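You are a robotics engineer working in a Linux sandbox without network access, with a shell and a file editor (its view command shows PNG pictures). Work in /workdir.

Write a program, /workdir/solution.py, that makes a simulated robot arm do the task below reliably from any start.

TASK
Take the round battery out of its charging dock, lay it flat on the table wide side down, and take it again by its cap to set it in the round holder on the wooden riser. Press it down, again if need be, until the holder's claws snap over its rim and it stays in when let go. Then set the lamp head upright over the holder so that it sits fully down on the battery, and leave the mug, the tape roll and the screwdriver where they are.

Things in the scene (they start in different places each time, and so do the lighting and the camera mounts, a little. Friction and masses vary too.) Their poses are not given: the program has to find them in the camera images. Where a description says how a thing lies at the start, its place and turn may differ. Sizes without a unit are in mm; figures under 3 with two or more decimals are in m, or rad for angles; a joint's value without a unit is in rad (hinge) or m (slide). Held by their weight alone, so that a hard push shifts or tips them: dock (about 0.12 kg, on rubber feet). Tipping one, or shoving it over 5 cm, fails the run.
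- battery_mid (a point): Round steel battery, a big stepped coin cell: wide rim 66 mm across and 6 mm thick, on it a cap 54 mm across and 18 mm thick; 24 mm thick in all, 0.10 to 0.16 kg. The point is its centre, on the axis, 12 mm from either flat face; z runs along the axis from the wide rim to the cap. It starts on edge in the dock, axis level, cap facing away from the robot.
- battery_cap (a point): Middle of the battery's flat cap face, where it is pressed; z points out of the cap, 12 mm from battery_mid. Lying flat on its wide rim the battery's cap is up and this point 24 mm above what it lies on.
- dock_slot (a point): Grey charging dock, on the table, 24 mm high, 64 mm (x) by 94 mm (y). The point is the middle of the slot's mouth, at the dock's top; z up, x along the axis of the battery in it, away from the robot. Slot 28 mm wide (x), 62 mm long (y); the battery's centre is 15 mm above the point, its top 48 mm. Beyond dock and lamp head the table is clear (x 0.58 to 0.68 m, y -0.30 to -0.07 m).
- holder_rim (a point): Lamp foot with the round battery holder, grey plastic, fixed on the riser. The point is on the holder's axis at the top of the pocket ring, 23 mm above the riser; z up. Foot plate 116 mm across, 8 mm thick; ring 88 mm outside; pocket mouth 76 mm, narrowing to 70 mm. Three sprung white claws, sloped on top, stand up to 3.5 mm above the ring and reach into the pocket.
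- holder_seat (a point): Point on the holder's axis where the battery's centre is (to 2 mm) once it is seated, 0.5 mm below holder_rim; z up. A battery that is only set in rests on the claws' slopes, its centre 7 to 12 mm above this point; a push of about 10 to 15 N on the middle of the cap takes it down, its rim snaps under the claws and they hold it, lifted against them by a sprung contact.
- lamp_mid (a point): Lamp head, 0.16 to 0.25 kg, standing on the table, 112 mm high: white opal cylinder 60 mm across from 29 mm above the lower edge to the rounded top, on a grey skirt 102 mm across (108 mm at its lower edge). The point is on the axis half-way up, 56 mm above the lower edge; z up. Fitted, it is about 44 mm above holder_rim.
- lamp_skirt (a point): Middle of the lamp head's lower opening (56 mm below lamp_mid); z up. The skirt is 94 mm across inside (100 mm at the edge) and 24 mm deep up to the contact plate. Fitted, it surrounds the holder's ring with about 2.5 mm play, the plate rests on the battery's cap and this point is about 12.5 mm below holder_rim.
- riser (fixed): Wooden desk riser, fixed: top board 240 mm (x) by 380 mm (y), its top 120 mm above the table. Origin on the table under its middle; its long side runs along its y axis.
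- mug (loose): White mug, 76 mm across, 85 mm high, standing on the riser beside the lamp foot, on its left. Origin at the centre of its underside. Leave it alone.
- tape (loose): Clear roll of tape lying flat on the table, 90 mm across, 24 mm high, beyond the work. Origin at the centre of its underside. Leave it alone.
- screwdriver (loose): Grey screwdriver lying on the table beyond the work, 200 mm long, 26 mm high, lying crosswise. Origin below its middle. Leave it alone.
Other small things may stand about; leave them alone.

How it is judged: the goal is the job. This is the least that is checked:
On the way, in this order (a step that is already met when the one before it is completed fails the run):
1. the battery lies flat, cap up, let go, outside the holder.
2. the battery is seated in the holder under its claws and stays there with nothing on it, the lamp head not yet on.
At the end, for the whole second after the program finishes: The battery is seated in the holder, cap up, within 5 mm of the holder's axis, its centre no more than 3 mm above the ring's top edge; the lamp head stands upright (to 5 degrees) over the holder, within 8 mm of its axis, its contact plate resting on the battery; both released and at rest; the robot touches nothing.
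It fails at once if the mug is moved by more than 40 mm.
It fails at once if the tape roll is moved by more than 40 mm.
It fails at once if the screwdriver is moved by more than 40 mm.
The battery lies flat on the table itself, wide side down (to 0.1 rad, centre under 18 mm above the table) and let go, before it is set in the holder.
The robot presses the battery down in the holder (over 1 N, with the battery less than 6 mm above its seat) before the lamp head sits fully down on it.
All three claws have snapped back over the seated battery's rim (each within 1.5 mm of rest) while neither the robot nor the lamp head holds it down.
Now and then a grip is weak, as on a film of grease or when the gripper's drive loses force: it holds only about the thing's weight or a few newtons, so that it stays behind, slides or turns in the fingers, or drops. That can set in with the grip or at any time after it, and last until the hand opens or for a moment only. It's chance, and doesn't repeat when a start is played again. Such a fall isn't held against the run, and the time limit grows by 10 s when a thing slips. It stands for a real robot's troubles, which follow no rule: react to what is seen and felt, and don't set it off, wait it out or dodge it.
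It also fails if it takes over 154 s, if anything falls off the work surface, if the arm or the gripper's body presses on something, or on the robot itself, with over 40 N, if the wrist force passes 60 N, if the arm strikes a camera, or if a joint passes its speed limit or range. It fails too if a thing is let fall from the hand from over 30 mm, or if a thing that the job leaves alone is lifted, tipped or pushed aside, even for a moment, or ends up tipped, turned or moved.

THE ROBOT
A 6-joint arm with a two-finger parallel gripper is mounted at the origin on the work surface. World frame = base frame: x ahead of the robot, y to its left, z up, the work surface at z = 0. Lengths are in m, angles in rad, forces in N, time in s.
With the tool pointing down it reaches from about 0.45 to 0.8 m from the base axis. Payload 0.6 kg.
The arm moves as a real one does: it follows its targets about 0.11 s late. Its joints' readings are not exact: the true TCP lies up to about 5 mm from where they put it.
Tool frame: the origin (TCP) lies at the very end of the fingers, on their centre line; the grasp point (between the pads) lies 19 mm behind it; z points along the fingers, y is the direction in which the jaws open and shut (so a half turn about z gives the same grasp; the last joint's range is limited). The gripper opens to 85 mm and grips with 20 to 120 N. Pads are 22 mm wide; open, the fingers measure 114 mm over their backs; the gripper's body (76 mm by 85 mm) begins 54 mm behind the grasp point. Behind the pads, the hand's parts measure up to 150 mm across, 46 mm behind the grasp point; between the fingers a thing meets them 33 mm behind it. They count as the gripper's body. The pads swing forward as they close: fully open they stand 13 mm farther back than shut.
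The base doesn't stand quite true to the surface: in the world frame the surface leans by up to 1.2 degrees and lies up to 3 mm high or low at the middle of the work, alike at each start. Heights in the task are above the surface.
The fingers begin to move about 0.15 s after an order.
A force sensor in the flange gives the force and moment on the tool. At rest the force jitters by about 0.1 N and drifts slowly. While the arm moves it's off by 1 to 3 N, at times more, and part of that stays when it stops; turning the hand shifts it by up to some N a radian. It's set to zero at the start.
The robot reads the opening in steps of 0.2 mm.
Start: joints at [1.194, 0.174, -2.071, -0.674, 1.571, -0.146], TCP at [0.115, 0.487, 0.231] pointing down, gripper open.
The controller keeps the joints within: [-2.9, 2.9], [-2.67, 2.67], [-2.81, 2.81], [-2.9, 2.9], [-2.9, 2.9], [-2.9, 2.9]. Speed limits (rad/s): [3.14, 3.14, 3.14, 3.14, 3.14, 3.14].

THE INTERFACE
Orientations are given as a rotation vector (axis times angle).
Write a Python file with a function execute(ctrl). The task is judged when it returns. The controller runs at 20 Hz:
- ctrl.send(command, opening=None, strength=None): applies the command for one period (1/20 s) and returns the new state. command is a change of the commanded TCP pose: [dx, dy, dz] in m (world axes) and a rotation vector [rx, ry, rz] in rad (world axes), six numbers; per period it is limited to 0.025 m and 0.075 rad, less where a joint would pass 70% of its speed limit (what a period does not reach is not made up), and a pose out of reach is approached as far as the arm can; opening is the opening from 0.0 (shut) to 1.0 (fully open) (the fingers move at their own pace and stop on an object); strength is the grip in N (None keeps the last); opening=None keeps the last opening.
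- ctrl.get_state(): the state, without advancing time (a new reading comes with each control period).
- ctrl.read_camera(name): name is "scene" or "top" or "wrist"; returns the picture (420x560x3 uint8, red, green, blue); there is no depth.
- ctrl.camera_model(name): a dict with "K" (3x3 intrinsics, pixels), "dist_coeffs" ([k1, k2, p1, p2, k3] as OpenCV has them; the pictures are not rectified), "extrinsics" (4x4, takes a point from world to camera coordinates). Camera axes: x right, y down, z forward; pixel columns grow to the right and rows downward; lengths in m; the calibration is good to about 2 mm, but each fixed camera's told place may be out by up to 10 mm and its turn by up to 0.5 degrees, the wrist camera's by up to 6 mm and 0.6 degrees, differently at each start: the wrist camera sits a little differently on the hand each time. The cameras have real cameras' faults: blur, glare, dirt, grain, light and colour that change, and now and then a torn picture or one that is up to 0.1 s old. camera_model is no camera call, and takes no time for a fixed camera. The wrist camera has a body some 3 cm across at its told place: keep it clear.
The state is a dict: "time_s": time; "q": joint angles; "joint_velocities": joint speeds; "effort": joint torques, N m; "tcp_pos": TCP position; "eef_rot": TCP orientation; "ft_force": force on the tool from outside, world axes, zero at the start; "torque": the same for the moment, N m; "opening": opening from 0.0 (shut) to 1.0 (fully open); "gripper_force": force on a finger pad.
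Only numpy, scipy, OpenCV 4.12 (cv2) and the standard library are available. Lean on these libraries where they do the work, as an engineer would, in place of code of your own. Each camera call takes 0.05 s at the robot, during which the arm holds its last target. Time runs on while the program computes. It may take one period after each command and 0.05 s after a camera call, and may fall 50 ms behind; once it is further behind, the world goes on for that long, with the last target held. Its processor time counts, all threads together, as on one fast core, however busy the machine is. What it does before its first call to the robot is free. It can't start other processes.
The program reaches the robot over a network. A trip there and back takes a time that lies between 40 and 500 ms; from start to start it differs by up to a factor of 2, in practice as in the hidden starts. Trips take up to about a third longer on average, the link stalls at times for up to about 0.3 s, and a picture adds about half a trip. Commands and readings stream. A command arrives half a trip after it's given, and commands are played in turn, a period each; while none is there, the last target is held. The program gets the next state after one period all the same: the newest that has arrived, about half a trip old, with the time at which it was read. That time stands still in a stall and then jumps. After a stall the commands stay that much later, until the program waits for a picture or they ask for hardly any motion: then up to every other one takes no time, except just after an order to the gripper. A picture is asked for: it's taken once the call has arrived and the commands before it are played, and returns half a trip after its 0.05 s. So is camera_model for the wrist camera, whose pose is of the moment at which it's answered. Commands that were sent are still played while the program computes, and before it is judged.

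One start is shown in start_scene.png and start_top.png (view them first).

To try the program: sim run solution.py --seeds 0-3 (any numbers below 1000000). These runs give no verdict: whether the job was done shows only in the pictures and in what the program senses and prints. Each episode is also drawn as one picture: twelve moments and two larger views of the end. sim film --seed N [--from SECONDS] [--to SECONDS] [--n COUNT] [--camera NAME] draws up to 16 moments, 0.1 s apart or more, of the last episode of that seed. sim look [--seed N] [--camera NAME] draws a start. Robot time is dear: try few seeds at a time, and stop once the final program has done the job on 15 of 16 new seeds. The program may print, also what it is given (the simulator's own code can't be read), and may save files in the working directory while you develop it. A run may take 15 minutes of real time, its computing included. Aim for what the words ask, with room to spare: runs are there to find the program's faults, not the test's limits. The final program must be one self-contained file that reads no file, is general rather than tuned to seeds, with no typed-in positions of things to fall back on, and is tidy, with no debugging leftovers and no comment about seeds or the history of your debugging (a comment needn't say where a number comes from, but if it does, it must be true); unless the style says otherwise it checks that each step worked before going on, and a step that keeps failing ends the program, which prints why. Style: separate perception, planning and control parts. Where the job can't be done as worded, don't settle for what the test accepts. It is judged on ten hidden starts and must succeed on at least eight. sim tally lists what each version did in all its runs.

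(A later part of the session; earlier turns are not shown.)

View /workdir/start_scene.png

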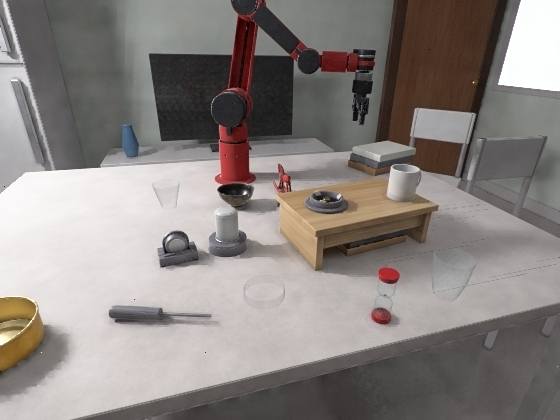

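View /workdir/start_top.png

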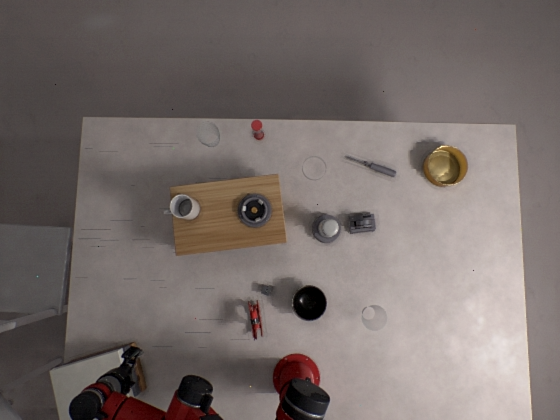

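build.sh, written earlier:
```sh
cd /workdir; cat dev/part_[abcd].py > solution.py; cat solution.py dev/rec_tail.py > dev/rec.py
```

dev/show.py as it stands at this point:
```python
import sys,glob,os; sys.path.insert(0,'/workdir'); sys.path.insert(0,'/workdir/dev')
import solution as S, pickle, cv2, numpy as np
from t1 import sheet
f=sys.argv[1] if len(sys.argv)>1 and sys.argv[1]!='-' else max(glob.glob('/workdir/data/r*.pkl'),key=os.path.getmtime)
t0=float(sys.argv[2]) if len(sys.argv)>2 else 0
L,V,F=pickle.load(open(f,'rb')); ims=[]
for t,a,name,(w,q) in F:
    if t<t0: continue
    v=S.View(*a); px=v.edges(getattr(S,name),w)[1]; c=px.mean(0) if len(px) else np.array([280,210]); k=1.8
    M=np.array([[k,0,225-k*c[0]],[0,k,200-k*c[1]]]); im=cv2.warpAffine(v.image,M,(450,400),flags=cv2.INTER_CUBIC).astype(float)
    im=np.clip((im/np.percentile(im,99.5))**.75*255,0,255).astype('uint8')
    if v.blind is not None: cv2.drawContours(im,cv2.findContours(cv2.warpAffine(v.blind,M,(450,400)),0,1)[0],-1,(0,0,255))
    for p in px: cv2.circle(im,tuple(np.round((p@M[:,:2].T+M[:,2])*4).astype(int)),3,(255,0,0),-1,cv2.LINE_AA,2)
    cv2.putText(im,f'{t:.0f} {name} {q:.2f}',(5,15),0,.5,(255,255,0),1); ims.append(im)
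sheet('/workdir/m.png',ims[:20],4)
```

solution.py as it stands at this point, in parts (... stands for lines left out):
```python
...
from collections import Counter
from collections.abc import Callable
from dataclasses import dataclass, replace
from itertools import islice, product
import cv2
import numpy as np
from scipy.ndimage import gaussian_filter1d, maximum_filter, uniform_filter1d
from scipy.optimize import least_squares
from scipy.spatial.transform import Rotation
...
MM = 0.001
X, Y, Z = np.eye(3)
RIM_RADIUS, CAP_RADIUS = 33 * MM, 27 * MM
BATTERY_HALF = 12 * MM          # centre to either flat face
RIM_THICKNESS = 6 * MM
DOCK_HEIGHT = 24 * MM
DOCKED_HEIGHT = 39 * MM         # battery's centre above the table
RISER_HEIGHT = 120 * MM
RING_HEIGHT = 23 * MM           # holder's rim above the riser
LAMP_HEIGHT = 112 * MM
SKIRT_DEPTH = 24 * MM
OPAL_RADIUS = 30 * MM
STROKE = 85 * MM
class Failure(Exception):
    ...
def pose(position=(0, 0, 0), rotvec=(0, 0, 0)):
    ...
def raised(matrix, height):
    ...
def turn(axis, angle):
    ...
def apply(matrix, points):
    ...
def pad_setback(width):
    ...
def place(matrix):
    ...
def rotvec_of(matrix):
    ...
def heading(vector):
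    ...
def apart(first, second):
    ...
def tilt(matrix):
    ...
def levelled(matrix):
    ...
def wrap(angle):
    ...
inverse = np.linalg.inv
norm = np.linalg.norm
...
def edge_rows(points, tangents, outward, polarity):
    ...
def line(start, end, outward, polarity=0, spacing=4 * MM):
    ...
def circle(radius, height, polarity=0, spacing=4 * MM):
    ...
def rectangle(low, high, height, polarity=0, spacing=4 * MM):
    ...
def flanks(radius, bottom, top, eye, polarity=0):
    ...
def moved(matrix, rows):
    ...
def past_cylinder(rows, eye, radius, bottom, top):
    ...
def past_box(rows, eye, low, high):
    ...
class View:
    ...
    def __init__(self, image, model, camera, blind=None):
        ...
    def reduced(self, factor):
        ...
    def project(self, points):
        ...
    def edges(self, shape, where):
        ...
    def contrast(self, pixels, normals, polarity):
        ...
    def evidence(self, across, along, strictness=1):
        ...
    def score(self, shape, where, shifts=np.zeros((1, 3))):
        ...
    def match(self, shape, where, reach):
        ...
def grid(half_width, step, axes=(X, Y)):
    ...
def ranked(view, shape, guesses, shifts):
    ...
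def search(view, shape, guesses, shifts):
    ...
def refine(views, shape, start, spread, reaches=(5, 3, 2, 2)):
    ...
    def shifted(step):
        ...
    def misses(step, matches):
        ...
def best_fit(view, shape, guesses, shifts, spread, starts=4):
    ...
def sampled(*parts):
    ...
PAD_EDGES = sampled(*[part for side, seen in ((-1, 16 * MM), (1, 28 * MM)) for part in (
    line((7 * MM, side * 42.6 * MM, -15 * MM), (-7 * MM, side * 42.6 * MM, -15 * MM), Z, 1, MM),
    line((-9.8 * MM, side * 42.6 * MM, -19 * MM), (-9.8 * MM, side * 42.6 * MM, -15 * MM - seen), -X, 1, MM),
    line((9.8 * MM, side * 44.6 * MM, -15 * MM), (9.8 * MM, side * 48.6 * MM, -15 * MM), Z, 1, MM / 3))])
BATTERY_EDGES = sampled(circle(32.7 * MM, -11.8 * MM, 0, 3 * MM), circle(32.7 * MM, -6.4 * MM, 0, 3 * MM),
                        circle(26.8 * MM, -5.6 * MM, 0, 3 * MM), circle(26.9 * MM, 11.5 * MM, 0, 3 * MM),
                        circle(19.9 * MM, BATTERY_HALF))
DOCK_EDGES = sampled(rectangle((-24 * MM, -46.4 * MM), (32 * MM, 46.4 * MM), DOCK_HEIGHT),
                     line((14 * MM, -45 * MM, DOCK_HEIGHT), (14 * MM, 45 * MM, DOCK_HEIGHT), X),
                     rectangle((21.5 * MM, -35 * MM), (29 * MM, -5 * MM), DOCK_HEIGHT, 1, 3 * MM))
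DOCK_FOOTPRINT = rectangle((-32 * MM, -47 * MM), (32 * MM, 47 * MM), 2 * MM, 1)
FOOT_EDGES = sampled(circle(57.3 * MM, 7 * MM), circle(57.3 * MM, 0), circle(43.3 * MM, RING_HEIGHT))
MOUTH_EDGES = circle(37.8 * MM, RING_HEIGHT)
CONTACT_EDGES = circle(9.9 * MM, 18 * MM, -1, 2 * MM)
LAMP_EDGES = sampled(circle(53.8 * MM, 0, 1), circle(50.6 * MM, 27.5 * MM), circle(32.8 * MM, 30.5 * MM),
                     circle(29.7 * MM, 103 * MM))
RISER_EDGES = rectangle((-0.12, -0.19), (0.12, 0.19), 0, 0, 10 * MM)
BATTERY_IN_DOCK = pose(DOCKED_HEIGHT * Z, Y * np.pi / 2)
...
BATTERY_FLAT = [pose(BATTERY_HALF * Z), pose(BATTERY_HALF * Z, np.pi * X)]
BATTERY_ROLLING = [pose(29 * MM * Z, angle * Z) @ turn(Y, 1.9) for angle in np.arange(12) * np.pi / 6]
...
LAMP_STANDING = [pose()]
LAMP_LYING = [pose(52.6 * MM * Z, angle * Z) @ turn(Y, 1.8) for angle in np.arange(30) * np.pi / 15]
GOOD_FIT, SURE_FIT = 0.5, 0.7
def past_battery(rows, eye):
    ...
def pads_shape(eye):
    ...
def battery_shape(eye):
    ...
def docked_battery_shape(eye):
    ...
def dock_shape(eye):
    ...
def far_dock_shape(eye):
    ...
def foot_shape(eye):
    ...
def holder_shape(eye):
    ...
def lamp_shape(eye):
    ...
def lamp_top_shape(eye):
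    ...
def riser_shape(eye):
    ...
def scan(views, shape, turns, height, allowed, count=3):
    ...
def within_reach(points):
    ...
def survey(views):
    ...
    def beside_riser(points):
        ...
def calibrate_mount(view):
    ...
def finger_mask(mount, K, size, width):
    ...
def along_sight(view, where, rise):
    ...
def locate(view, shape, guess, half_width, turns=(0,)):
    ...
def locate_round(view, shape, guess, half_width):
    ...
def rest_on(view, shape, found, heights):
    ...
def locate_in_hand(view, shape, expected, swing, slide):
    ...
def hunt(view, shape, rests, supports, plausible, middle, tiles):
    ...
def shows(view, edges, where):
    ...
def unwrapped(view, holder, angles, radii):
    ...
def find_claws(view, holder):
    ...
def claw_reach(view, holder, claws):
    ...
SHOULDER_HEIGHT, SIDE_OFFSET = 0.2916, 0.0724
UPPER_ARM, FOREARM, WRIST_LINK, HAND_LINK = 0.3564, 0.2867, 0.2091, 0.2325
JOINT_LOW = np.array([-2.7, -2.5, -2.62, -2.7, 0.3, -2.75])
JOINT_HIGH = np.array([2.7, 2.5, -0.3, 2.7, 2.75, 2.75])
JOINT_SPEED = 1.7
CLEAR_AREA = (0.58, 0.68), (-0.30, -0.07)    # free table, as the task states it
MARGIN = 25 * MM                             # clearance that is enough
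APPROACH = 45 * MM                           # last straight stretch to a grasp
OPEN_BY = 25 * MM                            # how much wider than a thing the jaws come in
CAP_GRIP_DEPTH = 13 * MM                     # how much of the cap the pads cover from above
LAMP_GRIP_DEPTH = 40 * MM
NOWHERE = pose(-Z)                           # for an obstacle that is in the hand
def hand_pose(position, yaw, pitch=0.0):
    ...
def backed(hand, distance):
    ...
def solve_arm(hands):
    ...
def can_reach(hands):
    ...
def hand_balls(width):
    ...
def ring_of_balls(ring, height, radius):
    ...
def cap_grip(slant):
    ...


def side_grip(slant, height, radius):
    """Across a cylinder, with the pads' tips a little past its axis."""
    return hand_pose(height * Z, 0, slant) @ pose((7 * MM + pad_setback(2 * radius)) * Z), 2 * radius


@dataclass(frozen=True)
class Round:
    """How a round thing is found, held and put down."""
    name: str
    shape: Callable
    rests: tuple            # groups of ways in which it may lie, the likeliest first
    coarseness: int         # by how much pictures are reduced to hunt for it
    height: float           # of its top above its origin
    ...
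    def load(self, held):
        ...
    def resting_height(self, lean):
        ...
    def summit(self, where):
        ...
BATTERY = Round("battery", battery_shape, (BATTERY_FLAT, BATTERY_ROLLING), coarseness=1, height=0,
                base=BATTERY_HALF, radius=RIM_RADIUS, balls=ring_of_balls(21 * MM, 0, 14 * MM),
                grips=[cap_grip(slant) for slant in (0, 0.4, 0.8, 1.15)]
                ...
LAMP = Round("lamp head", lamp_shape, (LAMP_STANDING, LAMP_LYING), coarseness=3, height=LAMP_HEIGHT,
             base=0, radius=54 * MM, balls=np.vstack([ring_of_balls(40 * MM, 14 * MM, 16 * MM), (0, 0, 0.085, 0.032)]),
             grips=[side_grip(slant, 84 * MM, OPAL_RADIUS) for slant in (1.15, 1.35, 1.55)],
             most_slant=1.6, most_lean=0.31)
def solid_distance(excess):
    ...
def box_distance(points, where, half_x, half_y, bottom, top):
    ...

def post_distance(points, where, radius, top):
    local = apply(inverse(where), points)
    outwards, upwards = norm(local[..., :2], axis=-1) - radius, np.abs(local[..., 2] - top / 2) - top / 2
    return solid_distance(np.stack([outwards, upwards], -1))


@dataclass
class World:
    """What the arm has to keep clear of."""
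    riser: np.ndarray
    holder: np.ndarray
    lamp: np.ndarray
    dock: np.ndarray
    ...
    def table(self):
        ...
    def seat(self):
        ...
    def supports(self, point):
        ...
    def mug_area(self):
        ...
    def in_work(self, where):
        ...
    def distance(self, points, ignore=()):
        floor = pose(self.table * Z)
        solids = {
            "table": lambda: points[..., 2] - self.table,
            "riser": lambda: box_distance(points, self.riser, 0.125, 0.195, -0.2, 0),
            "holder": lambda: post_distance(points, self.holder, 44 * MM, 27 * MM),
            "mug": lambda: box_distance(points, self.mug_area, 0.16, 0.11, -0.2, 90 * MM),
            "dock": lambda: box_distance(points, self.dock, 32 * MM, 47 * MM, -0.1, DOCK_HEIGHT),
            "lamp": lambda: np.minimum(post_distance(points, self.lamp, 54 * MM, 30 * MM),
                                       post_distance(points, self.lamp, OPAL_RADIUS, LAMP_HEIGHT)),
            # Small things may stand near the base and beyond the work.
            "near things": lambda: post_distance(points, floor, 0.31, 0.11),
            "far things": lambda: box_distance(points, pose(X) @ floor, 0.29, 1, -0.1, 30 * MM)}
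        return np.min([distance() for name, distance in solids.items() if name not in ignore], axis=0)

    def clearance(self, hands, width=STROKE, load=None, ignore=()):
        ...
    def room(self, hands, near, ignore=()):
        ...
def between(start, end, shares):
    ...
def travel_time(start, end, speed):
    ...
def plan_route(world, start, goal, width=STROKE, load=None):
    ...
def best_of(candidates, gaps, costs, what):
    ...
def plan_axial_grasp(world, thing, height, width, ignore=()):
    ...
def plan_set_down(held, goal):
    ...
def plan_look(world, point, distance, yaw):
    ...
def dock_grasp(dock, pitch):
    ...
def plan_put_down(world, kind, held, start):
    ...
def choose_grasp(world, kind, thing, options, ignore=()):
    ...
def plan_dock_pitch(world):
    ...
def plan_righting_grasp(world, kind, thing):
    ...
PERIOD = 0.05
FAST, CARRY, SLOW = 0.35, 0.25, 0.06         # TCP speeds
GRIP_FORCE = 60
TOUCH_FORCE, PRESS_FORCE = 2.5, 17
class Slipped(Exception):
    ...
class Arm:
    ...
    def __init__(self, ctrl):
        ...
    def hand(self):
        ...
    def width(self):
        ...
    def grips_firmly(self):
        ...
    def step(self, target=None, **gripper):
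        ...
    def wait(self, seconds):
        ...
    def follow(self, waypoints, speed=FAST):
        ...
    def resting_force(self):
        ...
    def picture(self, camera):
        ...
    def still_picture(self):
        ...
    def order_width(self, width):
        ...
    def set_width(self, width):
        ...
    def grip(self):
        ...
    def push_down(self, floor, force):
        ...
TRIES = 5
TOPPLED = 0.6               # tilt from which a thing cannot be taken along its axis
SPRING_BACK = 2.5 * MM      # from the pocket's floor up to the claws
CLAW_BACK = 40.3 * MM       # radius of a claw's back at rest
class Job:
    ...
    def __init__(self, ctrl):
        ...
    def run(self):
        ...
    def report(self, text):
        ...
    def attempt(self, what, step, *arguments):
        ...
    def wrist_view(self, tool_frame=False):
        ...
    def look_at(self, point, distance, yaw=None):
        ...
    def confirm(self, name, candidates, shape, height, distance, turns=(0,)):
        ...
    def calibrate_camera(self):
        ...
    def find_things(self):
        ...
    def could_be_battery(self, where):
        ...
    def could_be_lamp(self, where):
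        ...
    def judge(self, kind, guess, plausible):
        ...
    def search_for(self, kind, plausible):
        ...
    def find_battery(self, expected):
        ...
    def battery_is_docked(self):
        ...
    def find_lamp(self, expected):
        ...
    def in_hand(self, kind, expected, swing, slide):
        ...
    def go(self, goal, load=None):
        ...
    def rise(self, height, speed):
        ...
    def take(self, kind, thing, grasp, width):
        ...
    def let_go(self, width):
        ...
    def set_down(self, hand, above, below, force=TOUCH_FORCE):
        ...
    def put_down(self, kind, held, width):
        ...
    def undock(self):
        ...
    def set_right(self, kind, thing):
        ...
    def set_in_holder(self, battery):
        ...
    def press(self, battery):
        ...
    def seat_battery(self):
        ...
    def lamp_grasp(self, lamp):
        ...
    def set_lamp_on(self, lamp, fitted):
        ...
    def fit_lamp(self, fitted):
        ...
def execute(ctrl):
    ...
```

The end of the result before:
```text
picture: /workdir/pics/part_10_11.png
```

```bash
cd /workdir && sim film --seed 11 --from 36 --to 45 --n 6 --camera scene; sim film --seed 11 --from 36.5 --to 45 --n 16 --camera scene; for f in data/r2*.pkl; do python3 -c "
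import pickle,sys
L,V,F=pickle.load(open('$f','rb')); print('$f',L[-1]['time_s'],len(V))"; done
```

```text
picture: /workdir/pics/part_11_11.png
picture: /workdir/pics/part_12_11.png
data/r218713892.pkl 21.7583 7
data/r218859604.pkl 79.4917 13
data/r219395364.pkl 82.725 18
data/r219400644.pkl 84.925 18
data/r219410394.pkl 97.9167 20
data/r219453664.pkl 147.975 30
data/r219618887.pkl 47.2333 15
data/r219653497.pkl 94.075 19
data/r219704022.pkl 145.0333 30
data/r219854840.pkl 29.4167 8
data/r219919790.pkl 102.875 21
data/r219967804.pkl 147.775 29
data/r220306305.pkl 101.0083 26
data/r220327841.pkl 119.5333 25
data/r220847947.pkl 86.3167 22
data/r220875946.pkl 116.075 24
```

View /workdir/pics/part_11_11.png

View /workdir/pics/part_12_11.png

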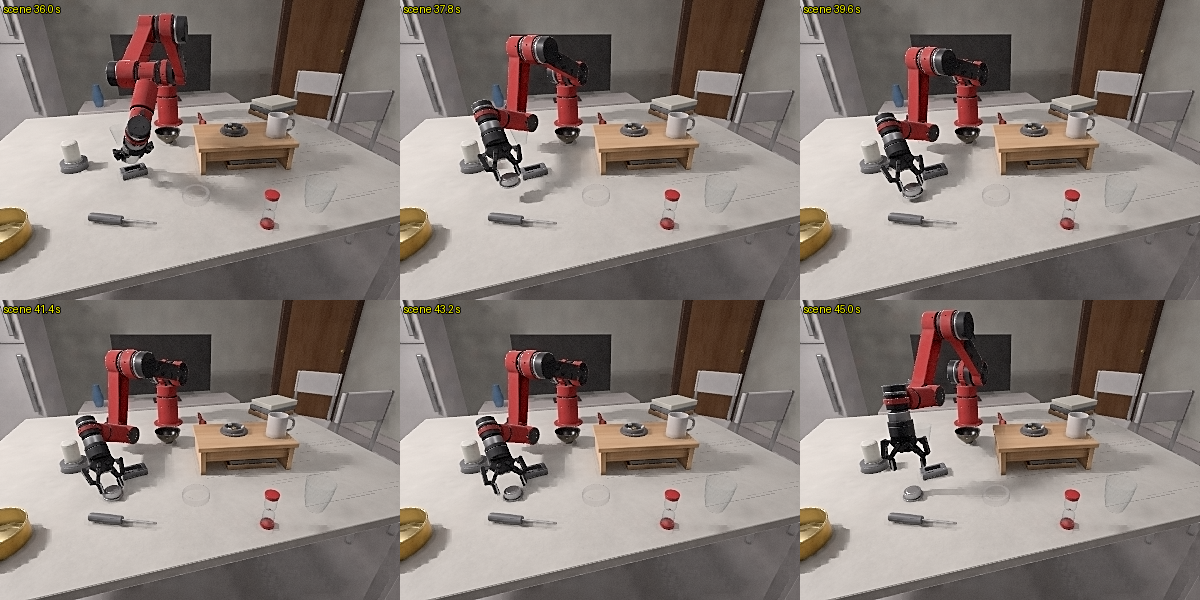

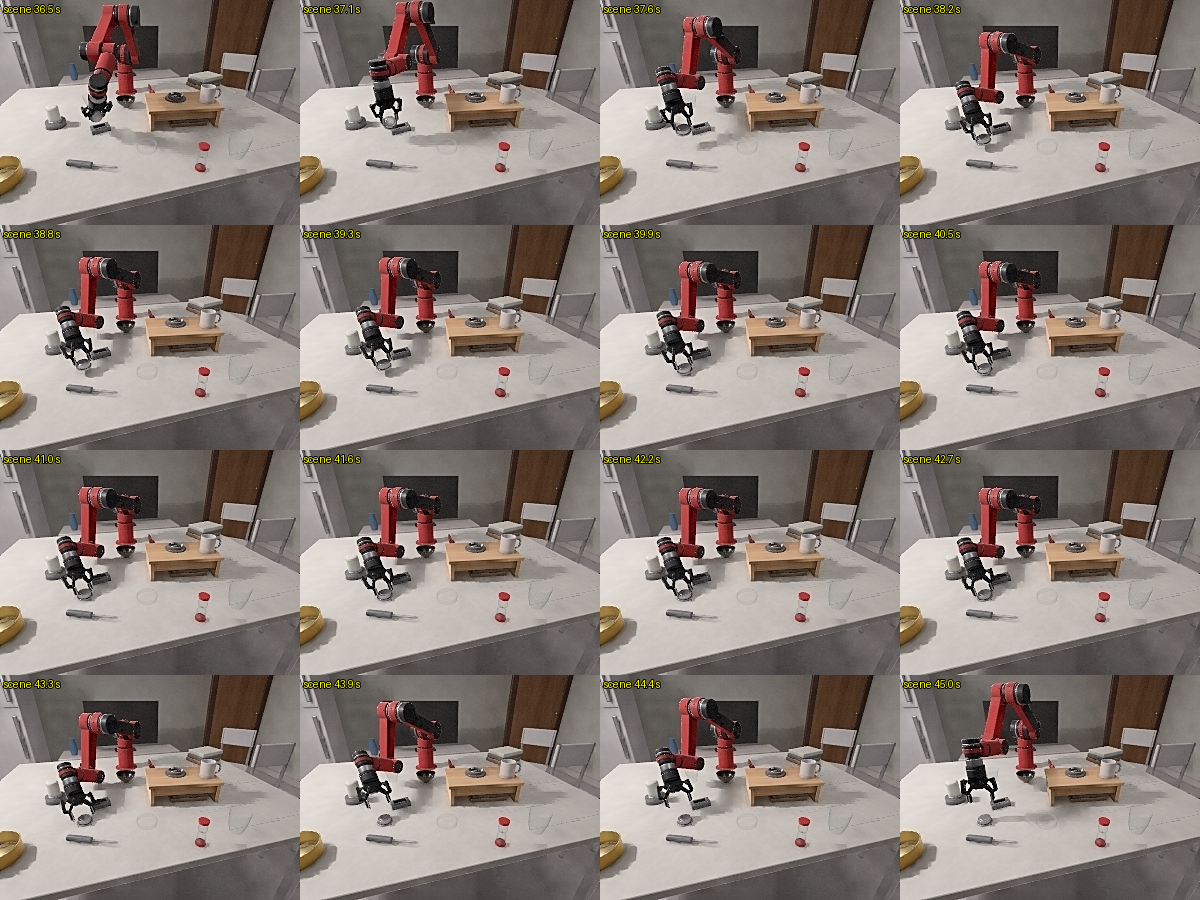

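```bash
cd /workdir && cat > dev/j4.py <<'E'
import sys,pickle,numpy as np
sys.path.insert(0,'/workdir')
from solution import *
np.set_printoptions(precision=3,suppress=True,linewidth=170)
L,V,F=pickle.load(open('data/r219704022.pkl','rb'))
for s in [s for s in L if 36.5<s['time_s']<45][::5]:
    h=pose(s['tcp_pos'],s['eef_rot']); q,f5,f4,ax=solve_arm(h[None])
    print('%.2f'%s['time_s'],s['tcp_pos'],'j5',f5[0],'j4',f4[0],'r',np.round(norm(f4[0,:2]),3),'ends',f4[0]+.04*ax[0],f4[0]-.085*ax[0])
d=pickle.load(open('data/s11.pkl','rb')); print(type(d), d.keys() if isinstance(d,dict) else [type(x) for x in d])
E
OMP_NUM_THREADS=1 python3 dev/j4.py; ls dev; python3 -c "
import pickle,sys
sys.path.insert(0,'.')
w=pickle.load(open('data/worlds.pkl','rb')); print(type(w),len(w))"
```

```text
36.53 [ 0.543 -0.221  0.085] j5 [ 0.667 -0.193  0.28 ] j4 [ 0.497 -0.124  0.378] r 0.512 ends [ 0.512 -0.087  0.378] [ 0.465 -0.203  0.378]
36.78 [ 0.564 -0.232  0.085] j5 [ 0.636 -0.219  0.306] j4 [ 0.453 -0.133  0.36 ] r 0.473 ends [ 0.47  -0.097  0.36 ] [ 0.417 -0.21   0.36 ]
37.02 [ 0.587 -0.243  0.087] j5 [ 0.602 -0.246  0.318] j4 [ 0.419 -0.146  0.332] r 0.443 ends [ 0.438 -0.111  0.332] [ 0.378 -0.221  0.332]
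37.28 [ 0.612 -0.256  0.087] j5 [ 0.562 -0.28   0.313] j4 [ 0.388 -0.167  0.286] r 0.422 ends [ 0.41  -0.133  0.286] [ 0.342 -0.238  0.286]
37.49 [ 0.632 -0.267  0.087] j5 [ 0.532 -0.309  0.292] j4 [ 0.37  -0.188  0.238] r 0.415 ends [ 0.394 -0.156  0.238] [ 0.319 -0.256  0.238]
37.77 [ 0.653 -0.279  0.071] j5 [ 0.507 -0.338  0.242] j4 [ 0.361 -0.213  0.16 ] r 0.419 ends [ 0.387 -0.183  0.16 ] [ 0.306 -0.278  0.16 ]
38.02 [ 0.656 -0.279  0.046] j5 [ 0.504 -0.341  0.211] j4 [ 0.36  -0.216  0.126] r 0.42 ends [ 0.386 -0.186  0.126] [ 0.304 -0.281  0.126]
38.96 [ 0.656 -0.278  0.044] j5 [ 0.504 -0.341  0.208] j4 [ 0.36  -0.216  0.122] r 0.419 ends [ 0.386 -0.186  0.122] [ 0.304 -0.28   0.122]
39.20 [ 0.656 -0.278  0.044] j5 [ 0.504 -0.341  0.208] j4 [ 0.36  -0.216  0.122] r 0.419 ends [ 0.386 -0.186  0.122] [ 0.304 -0.28   0.122]
39.43 [ 0.656 -0.278  0.039] j5 [ 0.504 -0.341  0.203] j4 [ 0.36  -0.216  0.117] r 0.419 ends [ 0.386 -0.186  0.117] [ 0.304 -0.28   0.117]
39.71 [ 0.655 -0.277  0.022] j5 [ 0.503 -0.34   0.187] j4 [ 0.359 -0.215  0.102] r 0.419 ends [ 0.385 -0.185  0.102] [ 0.303 -0.279  0.102]
39.94 [ 0.655 -0.277  0.021] j5 [ 0.503 -0.34   0.186] j4 [ 0.359 -0.215  0.1  ] r 0.419 ends [ 0.385 -0.185  0.1  ] [ 0.304 -0.28   0.1  ]
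40.19 [ 0.655 -0.277  0.021] j5 [ 0.504 -0.34   0.186] j4 [ 0.359 -0.215  0.1  ] r 0.419 ends [ 0.385 -0.185  0.1  ] [ 0.304 -0.28   0.1  ]
40.46 [ 0.655 -0.277  0.021] j5 [ 0.503 -0.34   0.186] j4 [ 0.359 -0.215  0.1  ] r 0.419 ends [ 0.385 -0.185  0.1  ] [ 0.304 -0.28   0.1  ]
40.69 [ 0.655 -0.277  0.02 ] j5 [ 0.504 -0.34   0.185] j4 [ 0.359 -0.215  0.1  ] r 0.419 ends [ 0.385 -0.185  0.1  ] [ 0.304 -0.28   0.1  ]
40.96 [ 0.655 -0.277  0.019] j5 [ 0.504 -0.34   0.183] j4 [ 0.359 -0.215  0.098] r 0.419 ends [ 0.385 -0.185  0.098] [ 0.304 -0.28   0.098]
41.20 [ 0.655 -0.277  0.018] j5 [ 0.504 -0.34   0.183] j4 [ 0.359 -0.215  0.097] r 0.419 ends [ 0.385 -0.185  0.097] [ 0.304 -0.28   0.097]
41.45 [ 0.655 -0.277  0.017] j5 [ 0.504 -0.34   0.181] j4 [ 0.359 -0.215  0.096] r 0.419 ends [ 0.385 -0.185  0.096] [ 0.304 -0.28   0.096]
41.70 [ 0.655 -0.277  0.016] j5 [ 0.504 -0.34   0.18 ] j4 [ 0.359 -0.215  0.095] r 0.419 ends [ 0.385 -0.185  0.095] [ 0.304 -0.28   0.095]
41.95 [ 0.656 -0.277  0.015] j5 [ 0.504 -0.34   0.179] j4 [ 0.359 -0.215  0.094] r 0.419 ends [ 0.385 -0.185  0.094] [ 0.304 -0.28   0.094]
42.18 [ 0.656 -0.277  0.015] j5 [ 0.504 -0.341  0.179] j4 [ 0.359 -0.216  0.093] r 0.419 ends [ 0.386 -0.185  0.093] [ 0.304 -0.28   0.093]
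42.45 [ 0.656 -0.277  0.015] j5 [ 0.504 -0.341  0.179] j4 [ 0.36  -0.216  0.092] r 0.419 ends [ 0.386 -0.186  0.092] [ 0.304 -0.28   0.092]
42.69 [ 0.655 -0.278  0.013] j5 [ 0.503 -0.34   0.178] j4 [ 0.359 -0.215  0.093] r 0.419 ends [ 0.385 -0.185  0.093] [ 0.303 -0.28   0.093]
42.96 [ 0.655 -0.277  0.014] j5 [ 0.503 -0.34   0.178] j4 [ 0.359 -0.215  0.094] r 0.419 ends [ 0.385 -0.185  0.094] [ 0.303 -0.279  0.094]
43.19 [ 0.655 -0.277  0.014] j5 [ 0.504 -0.34   0.179] j4 [ 0.359 -0.215  0.094] r 0.419 ends [ 0.385 -0.185  0.094] [ 0.303 -0.28   0.094]
43.45 [ 0.654 -0.277  0.016] j5 [ 0.502 -0.34   0.181] j4 [ 0.358 -0.215  0.096] r 0.417 ends [ 0.384 -0.185  0.096] [ 0.302 -0.279  0.096]
43.69 [ 0.638 -0.285  0.042] j5 [ 0.486 -0.348  0.206] j4 [ 0.344 -0.217  0.125] r 0.407 ends [ 0.371 -0.188  0.125] [ 0.287 -0.28   0.125]
43.95 [ 0.627 -0.29   0.062] j5 [ 0.475 -0.353  0.227] j4 [ 0.334 -0.219  0.148] r 0.4 ends [ 0.362 -0.19   0.148] [ 0.276 -0.28   0.148]
44.21 [ 0.625 -0.29   0.061] j5 [ 0.475 -0.352  0.227] j4 [ 0.334 -0.218  0.149] r 0.399 ends [ 0.362 -0.189  0.149] [ 0.275 -0.279  0.149]
44.45 [ 0.625 -0.289  0.063] j5 [ 0.49  -0.334  0.247] j4 [ 0.344 -0.206  0.171] r 0.401 ends [ 0.37  -0.176  0.171] [ 0.288 -0.27   0.171]
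44.69 [ 0.626 -0.285  0.069] j5 [ 0.525 -0.309  0.277] j4 [ 0.366 -0.188  0.214] r 0.412 ends [ 0.39  -0.156  0.214] [ 0.315 -0.255  0.214]
44.94 [ 0.626 -0.282  0.074] j5 [ 0.57 -0.29  0.3 ] j4 [ 0.398 -0.177  0.261] r 0.436 ends [ 0.42  -0.143  0.261] [ 0.352 -0.248  0.261]
<class 'dict'> dict_keys(['top', 'scene', 'wrist', 's'])
build.sh
injA.py
injB.py
injC.py
inj_tail.py
j4.py
lib.py
log.py
old.py
part_a.py
part_b.py
part_c.py
part_d.py
probe0.py
probe1.py
rec.py
rec_tail.py
show.py
t1.py
t10.py
t11.py
t12.py
t13.py
t14.py
t2.py
t3.py
t4.py
t5.py
t6.py
t7.py
t8.py
t9.py
u.py
<class 'list'> 20
```

```bash
cd /workdir && cat > dev/cl.py <<'E'
import sys,pickle,numpy as np,cv2
sys.path.insert(0,'/workdir')
from solution import *
d=pickle.load(open('data/s11.pkl','rb')); print(type(d['top']),len(d['top']))
# mean orthophoto at table level, with grid; top and scene
xs=np.arange(1.05,-0.0,-0.001); ys=np.arange(0.6,-0.7,-0.001)
P=np.stack(np.meshgrid(xs,ys,indexing='ij'),-1); 
out=[]
for cam,z in (('top',0.0),):
    acc=[]
    for k in range(20):
        im,m=pickle.load(open(f'data/s{k}.pkl','rb'))[cam]
        v=View(im,m,inverse(m['extrinsics']))
        px=v.project(np.dstack([P,np.full(P.shape[:2],z)])).astype(np.float32)
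        o=cv2.remap(v.image,px,None,cv2.INTER_CUBIC).astype(np.float32); acc.append(o/o.mean()*130)
    print(place(v.camera))
    o=np.clip(np.mean(acc,0),0,255).astype(np.uint8).copy()
    for x in np.arange(0,1.05,.1): r=int((1.05-x)*1000); cv2.line(o,(0,r),(1300,r),(0,0,255),1); cv2.putText(o,'%.1f'%x,(2,r-2),0,.5,(0,0,255))
    for y in np.arange(-.6,.61,.1): c=int((.6-y)*1000); cv2.line(o,(c,0),(c,1050),(0,0,255),1); cv2.putText(o,'%.1f'%y,(c,12),0,.5,(0,0,255))
    cv2.circle(o,(600,1050),310,(255,255,0),1)
    cv2.imwrite('m.png',o[...,::-1])
tiles=[]
for k in range(20):
    im,m=pickle.load(open(f'data/s{k}.pkl','rb'))['scene']
    v=View(im,m,inverse(m['extrinsics']))
    c=v.project(np.array([.26,-.25,.05])).astype(int)
    t=cv2.resize(v.image[c[1]-35:c[1]+35,c[0]-40:c[0]+40],None,fx=3.5,fy=3.5,interpolation=cv2.INTER_CUBIC)
    t=np.clip((t.astype(np.float32)-np.median(t))*3+140,0,255).astype(np.uint8)
    for z in (0,.05,.1,.15):
        p=(v.project(np.array([.26,-.25,z]))-c+(40,35))*3.5; cv2.circle(t,tuple(p.astype(int)),2,(255,0,0),-1)
    tiles.append(t)
print(place(v.camera))
cv2.imwrite('m1.png',np.vstack([np.hstack(tiles[i:i+5]) for i in range(0,20,5)])[...,::-1])
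E
OMP_NUM_THREADS=1 python3 dev/cl.py
```

```text
<class 'tuple'> 2
[0.49666608 0.02349696 1.2671205 ]
[ 1.36660057 -0.18437396  0.48147158]
```

View /workdir/m.png

View /workdir/m1.png

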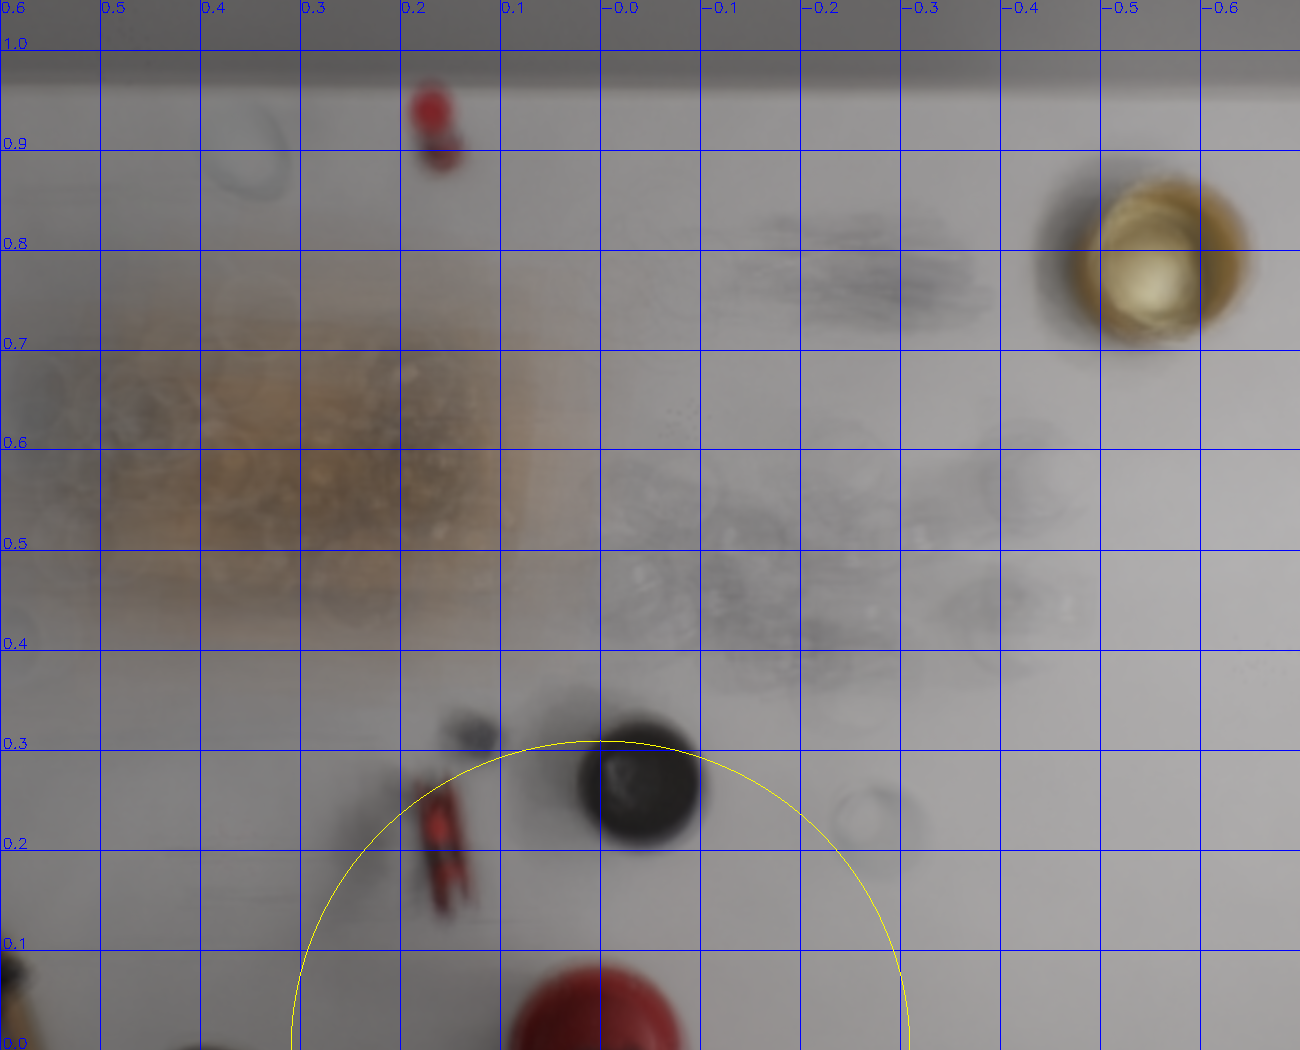

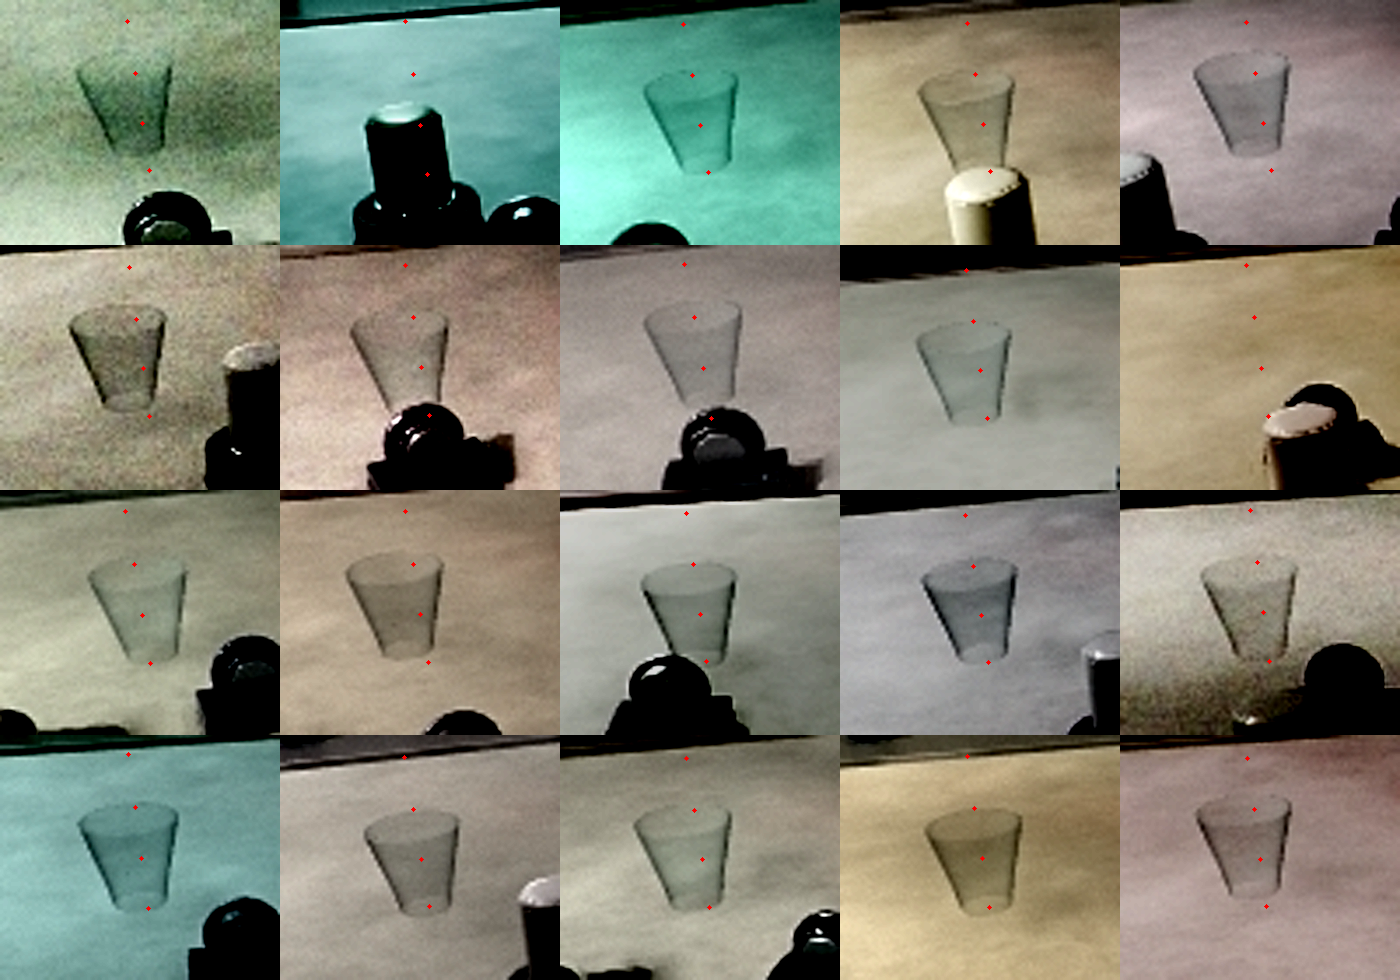

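```bash
cd /workdir && grep -l worlds.pkl dev/*.py; for f in $(grep -l worlds.pkl dev/*.py); do echo "== $f"; cat $f; done | head -150; python3 - <<'E'
import pickle,numpy as np
np.set_printoptions(precision=3,suppress=True)
w=pickle.load(open('/workdir/data/worlds.pkl','rb'))
for x in w:
    print([np.round(m[:2,3],3) for m in x], [round(float(np.hypot(*m[:2,3])),3) for m in x])
E
```

```text
dev/t13.py
dev/t7.py
== dev/t13.py
import sys,glob; sys.path.insert(0,'/workdir')
from solution import *
import pickle,time
np.set_printoptions(precision=2,suppress=True,linewidth=190)
W=pickle.load(open('/workdir/data/worlds.pkl','rb')); rng=np.random.default_rng(0)
print([round(np.degrees(plan_dock_pitch(World(*w)))) for w in W])
for name,kind,rests in (('down',BATTERY,BATTERY_FLAT[1:]),('roll',BATTERY,BATTERY_ROLLING),('lamp',LAMP,LAMP_LYING)):
  ok=[];t=time.process_time()
  for w in W:
    w=World(*w)
    if kind is LAMP: w.lamp=NOWHERE
    while True:
        p=place(w.dock)+(np.array([.62,-.1,0])-place(w.dock))*rng.uniform(.2,1)+np.r_[rng.normal(0,.03,2),0]
        b=pose(p)@rests[rng.integers(len(rests))]; L=kind.load(b)
        if (w.distance(L[:,:3],('table','far things'))>L[:,3]).all(): break
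    try:
        g,wd=plan_righting_grasp(w,kind,b); held=inverse(g)@b; h,gap,c=plan_put_down(w,kind,held,g)
        plan_route(w,raised(g,.034),raised(h,.028),wd,kind.load(held))
        if kind is LAMP: w.lamp=b
        plan_route(w,plan_look(w,kind.summit(b),.07,heading(p)),raised(backed(g,APPROACH+kind.height/5),.015)); ok.append(round(float(tilt(h@held)),1))
    except Failure as e: ok.append(str(e)[:12])
  print(name,ok,(time.process_time()-t)/20)
# toppled lamp in the recorded search views
L,V,F=pickle.load(open('data/r220306305.pkl','rb')); seen=set(); w=World(*W[15])
w.holder=[f for f in F if f[2]=='holder_shape'][0][3][0]; w.riser[2,3]=w.holder[2,3]
for t,a,n,_ in F:
    if t<84 or t in seen: continue
    seen.add(t); v=View(*a); c=v.camera; d=c[:3,2]; mid=place(c)-d*c[2,3]/d[2]; t0=time.process_time()
    pl=lambda x:apart(x,w.holder)>.025
    o=[]
    for rests in LAMP.rests:
        g,q=hunt(v.reduced(3),lamp_shape,rests,w.supports,pl,mid,9); o+=[place(g),g[:3,2],round(q,2)]
    g,q=locate_round(v,lamp_shape,g,.014)
    print(round(t),place(c),*o,'|',place(g)*1e3,g[:3,2],round(q,2),round(time.process_time()-t0,1))
== dev/t7.py
import sys; sys.path.insert(0,'/workdir')
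from solution import *
import pickle,time
np.set_printoptions(precision=2,suppress=True,linewidth=190)
W=pickle.load(open('/workdir/data/worlds.pkl','rb'))
for s,w in enumerate(W):
    w=World(*w); t1=time.process_time()
    try:
        p=plan_dock_pitch(w); g=dock_grasp(w.dock,p); held=inverse(g)@w.dock@BATTERY_IN_DOCK
        hand,b,gap,c=plan_lay_down(w,held,g); t2=time.process_time()
        R=plan_route(w,raised(g,.034),raised(hand,.028),.054,battery_balls(held))
        lg=plan_axial_grasp(w,w.lamp,.072,.06,('lamp',)); lh=inverse(lg)@w.lamp; lgap=w.clearance([lg],ignore=('lamp','table'))
        print(s,place(w.dock)[:2],place(w.lamp)[:2],round(np.degrees(p)),w.clearance([g,backed(g,APPROACH)],ignore=('dock','table'))*1e3,place(b)[:2],round(tilt(b),2),round(gap*1e3),solve_arm(hand[None])[0][0],[round(float(x[2,3]),2) for x in R],np.array([t2-t1,time.process_time()-t2]),lgap*1e3,end=' ')
        w.lamp=pose(-Z); R=plan_route(w,raised(lg,.028),raised(plan_set_down(lh,raised(w.holder,.012)),.055),.06,lamp_balls(lh)); print([round(float(x[2,3]),2) for x in R])
    except Failure as e: print(s,place(w.dock),place(w.lamp),e)
L,V,F=pickle.load(open('data/r218859604.pkl','rb'))
for t,a,n,(w,q) in F:
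    v=View(*a); t0=time.process_time()
    if n=='holder_shape': hw=w; cl=find_claws(v,w); print(np.degrees(cl),claw_reach(v,w,cl)*1e3)
    if n=='battery_shape' and a[2][2,3]<0:
        e=w if t<30 else pose((0,0,-.0047),X*np.pi)
        r=locate_in_hand(v,battery_shape,e,1.6,.012); print(t,(place(r[0])-place(e))*1e3,r[0][:3,2]-e[:3,2],r[1],time.process_time()-t0)
    elif n in('battery_shape','lamp_shape'):
        r=locate_round(v,globals()[n],w,.014); print(t,n,place(r[0])*1e3,r[0][:3,2],r[1],time.process_time()-t0, claw_reach(v,hw,cl)*1e3 if 45<t<72 else '')
[array([0.668, 0.155]), array([0.682, 0.126]), array([ 0.434, -0.058]), array([ 0.494, -0.23 ])] [0.686, 0.694, 0.438, 0.545]
[array([0.576, 0.287]), array([0.574, 0.218]), array([ 0.362, -0.242]), array([ 0.482, -0.15 ])] [0.644, 0.614, 0.435, 0.505]
[array([0.655, 0.224]), array([0.654, 0.178]), array([ 0.466, -0.022]), array([ 0.514, -0.286])] [0.692, 0.678, 0.467, 0.588]
[array([0.49 , 0.292]), array([0.466, 0.218]), array([ 0.51, -0.25]), array([ 0.41 , -0.086])] [0.57, 0.514, 0.568, 0.419]
[array([0.54 , 0.355]), array([0.534, 0.278]), array([ 0.482, -0.33 ]), array([ 0.51, -0.11])] [0.647, 0.602, 0.584, 0.522]
[array([0.645, 0.248]), array([0.614, 0.174]), array([ 0.406, -0.146]), array([ 0.546, -0.362])] [0.691, 0.638, 0.431, 0.655]
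[array([0.535, 0.316]), array([0.562, 0.262]), array([ 0.538, -0.026]), array([ 0.398, -0.246])] [0.621, 0.62, 0.539, 0.468]
[array([0.589, 0.356]), array([0.578, 0.33 ]), array([ 0.562, -0.414]), array([ 0.41 , -0.218])] [0.688, 0.666, 0.698, 0.464]
[array([0.464, 0.384]), array([0.49, 0.31]), array([ 0.578, -0.422]), array([ 0.45 , -0.094])] [0.602, 0.58, 0.716, 0.46]
[array([0.548, 0.196]), array([0.562, 0.17 ]), array([ 0.526, -0.206]), array([ 0.37 , -0.178])] [0.582, 0.587, 0.565, 0.411]
[array([0.595, 0.236]), array([0.582, 0.138]), array([ 0.418, -0.394]), array([ 0.394, -0.166])] [0.64, 0.598, 0.574, 0.428]
[array([0.512, 0.235]), array([0.486, 0.206]), array([ 0.41 , -0.422]), array([ 0.494, -0.214])] [0.564, 0.528, 0.588, 0.538]
[array([0.523, 0.204]), array([0.502, 0.114]), array([ 0.55 , -0.074]), array([ 0.406, -0.254])] [0.561, 0.515, 0.555, 0.479]
[array([0.609, 0.188]), array([0.582, 0.162]), array([ 0.506, -0.134]), array([ 0.454, -0.43 ])] [0.637, 0.604, 0.523, 0.625]
[array([0.634, 0.284]), array([0.65 , 0.222]), array([ 0.582, -0.23 ]), array([ 0.386, -0.174])] [0.695, 0.687, 0.626, 0.423]
[array([0.552, 0.263]), array([0.546, 0.162]), array([ 0.566, -0.434]), array([ 0.434, -0.158])] [0.612, 0.57, 0.713, 0.462]
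[array([0.623, 0.26 ]), array([0.626, 0.15 ]), array([ 0.478, -0.154]), array([ 0.566, -0.25 ])] [0.675, 0.644, 0.502, 0.619]
[array([0.587, 0.26 ]), array([0.566, 0.182]), array([ 0.422, -0.39 ]), array([ 0.43 , -0.126])] [0.642, 0.595, 0.575, 0.448]
[array([0.488, 0.323]), array([0.51 , 0.258]), array([ 0.422, -0.414]), array([ 0.55 , -0.046])] [0.586, 0.572, 0.591, 0.552]
[array([0.584, 0.295]), array([0.566, 0.25 ]), array([ 0.466, -0.41 ]), array([ 0.47 , -0.026])] [0.655, 0.619, 0.621, 0.471]
```

```bash
cd /workdir && cp solution.py dev/v17.py && python3 - <<'E'
p='dev/part_c.py'
s=open(p).read()
old='''            # Small things may stand near the base and beyond the work.
            "near things": lambda: post_distance(points, floor, 0.31, 0.11),
            "far things": lambda: box_distance(points, pose(X) @ floor, 0.29, 1, -0.1, 30 * MM)}
'''
new='''            # Tape and screwdriver lie beyond the work; taller things may stand anywhere round it.
            "far things": lambda: box_distance(points, pose(X) @ floor, 0.29, 1, -0.1, 30 * MM),
            "tall things": lambda: solid_distance(np.stack([depth_in_work(points), points[..., 2] - 0.12], -1))}
'''
assert old in s
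s=s.replace(old,new)
old='''@dataclass
class World:'''
new='''def depth_in_work(points):
    """How far points lie inside the part of the table that the job uses, a band ahead of the robot."""
    reach = norm(points[..., :2], axis=-1)
    return np.minimum(np.minimum(reach - 0.34, 0.85 - reach), points[..., 0] - 0.3)


@dataclass
class World:'''
s=s.replace(old,new)
open(p,'w').write(s)
E
sh dev/build.sh
cat > dev/t15.py <<'E'
import sys,importlib,pickle,time,numpy as np
sys.path[:0]=['/workdir','/workdir/dev']
S=importlib.import_module(sys.argv[1]); globals().update({k:v for k,v in vars(S).items() if not k.startswith('__')})
np.set_printoptions(precision=2,suppress=True,linewidth=190)
W=pickle.load(open('/workdir/data/worlds.pkl','rb')); rng=np.random.default_rng(1)
POSTS=[((.23,-.26),.055,.10),((.275,-.04),.07,.07),((.315,.125),.03,.03),((.21,.15),.07,.09),((.78,-.545),.09,.075),((.88,.33),.06,.11),((.9,.16),.03,.11)]
class True_(World):
    def distance(s,points,ignore=()): return np.min([post_distance(points,pose((*c,0)),r,h) for c,r,h in POSTS],axis=0)
res=[]
for k in range(int(sys.argv[2])):
    w=World(*W[k%20])
    if k>=20:
        w.dock=pose(np.r_[rng.normal(0,.012,2),0])@w.dock@turn(Z,rng.normal(0,.12)); w.lamp=pose(np.r_[rng.normal(0,.012,2),0])@w.lamp
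    T=True_(*W[0]); gaps=[]; own=[]
    def chk(a,R,wd=STROKE,load=None):
        R=[a,*R]; H=np.vstack([between(x,y,np.linspace(0,1,20)) for x,y in zip(R,R[1:])]); gaps.append(T.clearance(H,wd,load).min()); return R[-1]
    def go(a,b,wd=STROKE,load=None): return chk(a,plan_route(w,a,b,wd,load),wd,load)
    look=lambda p,d,y=None: plan_look(w,p,d,heading(p) if y is None else y)
    try:
        c=look(place(w.holder)+.023*Z,.07); c=go(c,look(place(w.lamp)+.112*Z,.06)); c=go(c,look(place(w.dock)+.024*Z,.12))
        p=plan_dock_pitch(w); g=dock_grasp(w.dock,p); held=inverse(g)@w.dock@BATTERY_IN_DOCK
        c=go(c,backed(g,APPROACH)); c=chk(c,[g,raised(g,.034)])
        h,gap,_=plan_put_down(w,BATTERY,held,c); c=go(c,raised(h,.028),.054,BATTERY.load(held)); c=chk(c,[h,backed(h,.015),raised(backed(h,APPROACH),.015)])
        b=pose((*place(h@held)[:2],w.table+.012)); lean=tilt(h@held); c=go(c,look(place(b),.07))
        g=plan_axial_grasp(w,b,-.001,.054); c=go(c,backed(g,APPROACH)); c=chk(c,[g,raised(g,.028)]); held=inverse(g)@b
        c=go(c,raised(plan_set_down(held,raised(w.seat,.011)),.035),.054,BATTERY.load(held)); c=look(place(w.seat),.07)
        g=plan_axial_grasp(w,w.lamp,.072,.06,('lamp',)); c=go(c,look(LAMP.summit(w.lamp),.05,heading(g[:,0]))); c=go(c,backed(g,.065)); c=chk(c,[g,raised(g,.028)])
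        held=inverse(g)@w.lamp; w.lamp=NOWHERE; c=go(c,raised(plan_set_down(held,raised(w.holder,.012)),.055),.06,LAMP.load(held))
        res.append((k,round(np.degrees(p)),round(float(lean),2),round(gap*1e3),round(min(gaps)*1e3),int(np.argmin(gaps))))
    except Failure as e: print(k,place(w.dock),place(w.lamp),e)
r=np.array(res); print(sys.argv[1],len(r),'true gap<0:',(r[:,4]<0).sum(),'<15:',(r[:,4]<15).sum(),'lean>0',(r[:,2]>0.01).sum(),'max lean',r[:,2].max(),'plan gap<15',(r[:,3]<15).sum(),'min',r[:,3].min())
print([x for x in res if x[4]<20 or x[3]<15 or x[2]>.2])
E
(OMP_NUM_THREADS=1 python3 dev/t15.py v17 120 > a.log 2>&1 & OMP_NUM_THREADS=1 python3 dev/t15.py solution 120 > b.log 2>&1; wait); cat a.log b.log
```

```text
v17 120 true gap<0: 7 <15: 50 lean>0 10 max lean 0.45 plan gap<15 1 min 10.0
[(0, 45, 0.0, 27, 5, 5), (2, 45, 0.0, 25, 5, 5), (6, 45, 0.0, 34, 8, 5), (7, 45, 0.0, 34, 8, 5), (10, 45, 0.0, 34, 8, 5), (12, 45, 0.0, 34, 8, 5), (14, 17, 0.32, 21, 80, 4), (15, 45, 0.0, 34, 8, 5), (17, 45, 0.0, 34, 8, 5), (20, 45, 0.0, 26, -46, 5), (22, 45, 0.0, 26, -46, 5), (27, 45, 0.0, 34, 8, 5), (30, 45, 0.0, 33, 8, 5), (31, 45, 0.0, 30, 5, 5), (32, 45, 0.0, 34, 8, 5), (34, 17, 0.32, 21, 92, 2), (35, 45, 0.0, 34, 8, 5), (37, 45, 0.0, 30, 8, 5), (40, 45, 0.0, 32, 5, 5), (42, 45, 0.0, 29, 5, 5), (46, 45, 0.0, 34, 8, 5), (47, 45, 0.0, 34, 8, 5), (49, 24, 0.0, 10, 57, 3), (50, 45, 0.0, 34, 8, 5), (51, 45, 0.0, 26, -46, 5), (55, 45, 0.0, 34, 8, 5), (56, 45, 0.0, 17, -2, 5), (57, 45, 0.0, 34, 8, 5), (60, 45, 0.0, 26, -46, 5), (61, 45, 0.0, 27, 11, 13), (62, 45, 0.0, 26, -46, 5), (66, 45, 0.0, 34, 8, 5), (67, 45, 0.0, 34, 8, 5), (70, 45, 0.0, 34, 8, 5), (71, 45, 0.0, 29, 5, 5), (72, 45, 0.0, 34, 8, 5), (75, 45, 0.0, 34, 8, 5), (77, 45, 0.0, 34, 8, 5), (80, 45, 0.0, 31, 5, 5), (82, 45, 0.0, 26, -46, 5), (86, 45, 0.0, 34, 8, 5), (90, 45, 0.0, 30, 8, 5), (91, 45, 0.0, 27, 5, 5), (92, 45, 0.0, 34, 8, 5), (93, 38, 0.0, 34, 9, 5), (94, 17, 0.32, 21, 97, 2), (95, 45, 0.0,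 34, 8, 5), (97, 45, 0.0, 34, 8, 5), (100, 45, 0.0, 38, 5, 5), (106, 45, 0.0, 34, 8, 5), (107, 45, 0.0, 34, 8, 5), (110, 45, 0.0, 34, 8, 5), (112, 45, 0.0, 34, 8, 5), (114, 10, 0.45, 23, 82, 2), (115, 45, 0.0, 34, 8, 5)]
solution 120 true gap<0: 0 <15: 1 lean>0 11 max lean 0.45 plan gap<15 1 min 10.0
[(14, 17, 0.32, 21, 80, 4), (20, 45, 0.0, 25, 18, 13), (34, 17, 0.32, 21, 92, 2), (49, 24, 0.0, 10, 57, 3), (61, 45, 0.0, 27, 11, 13), (94, 17, 0.32, 21, 97, 2), (114, 10, 0.45, 23, 82, 2)]
```

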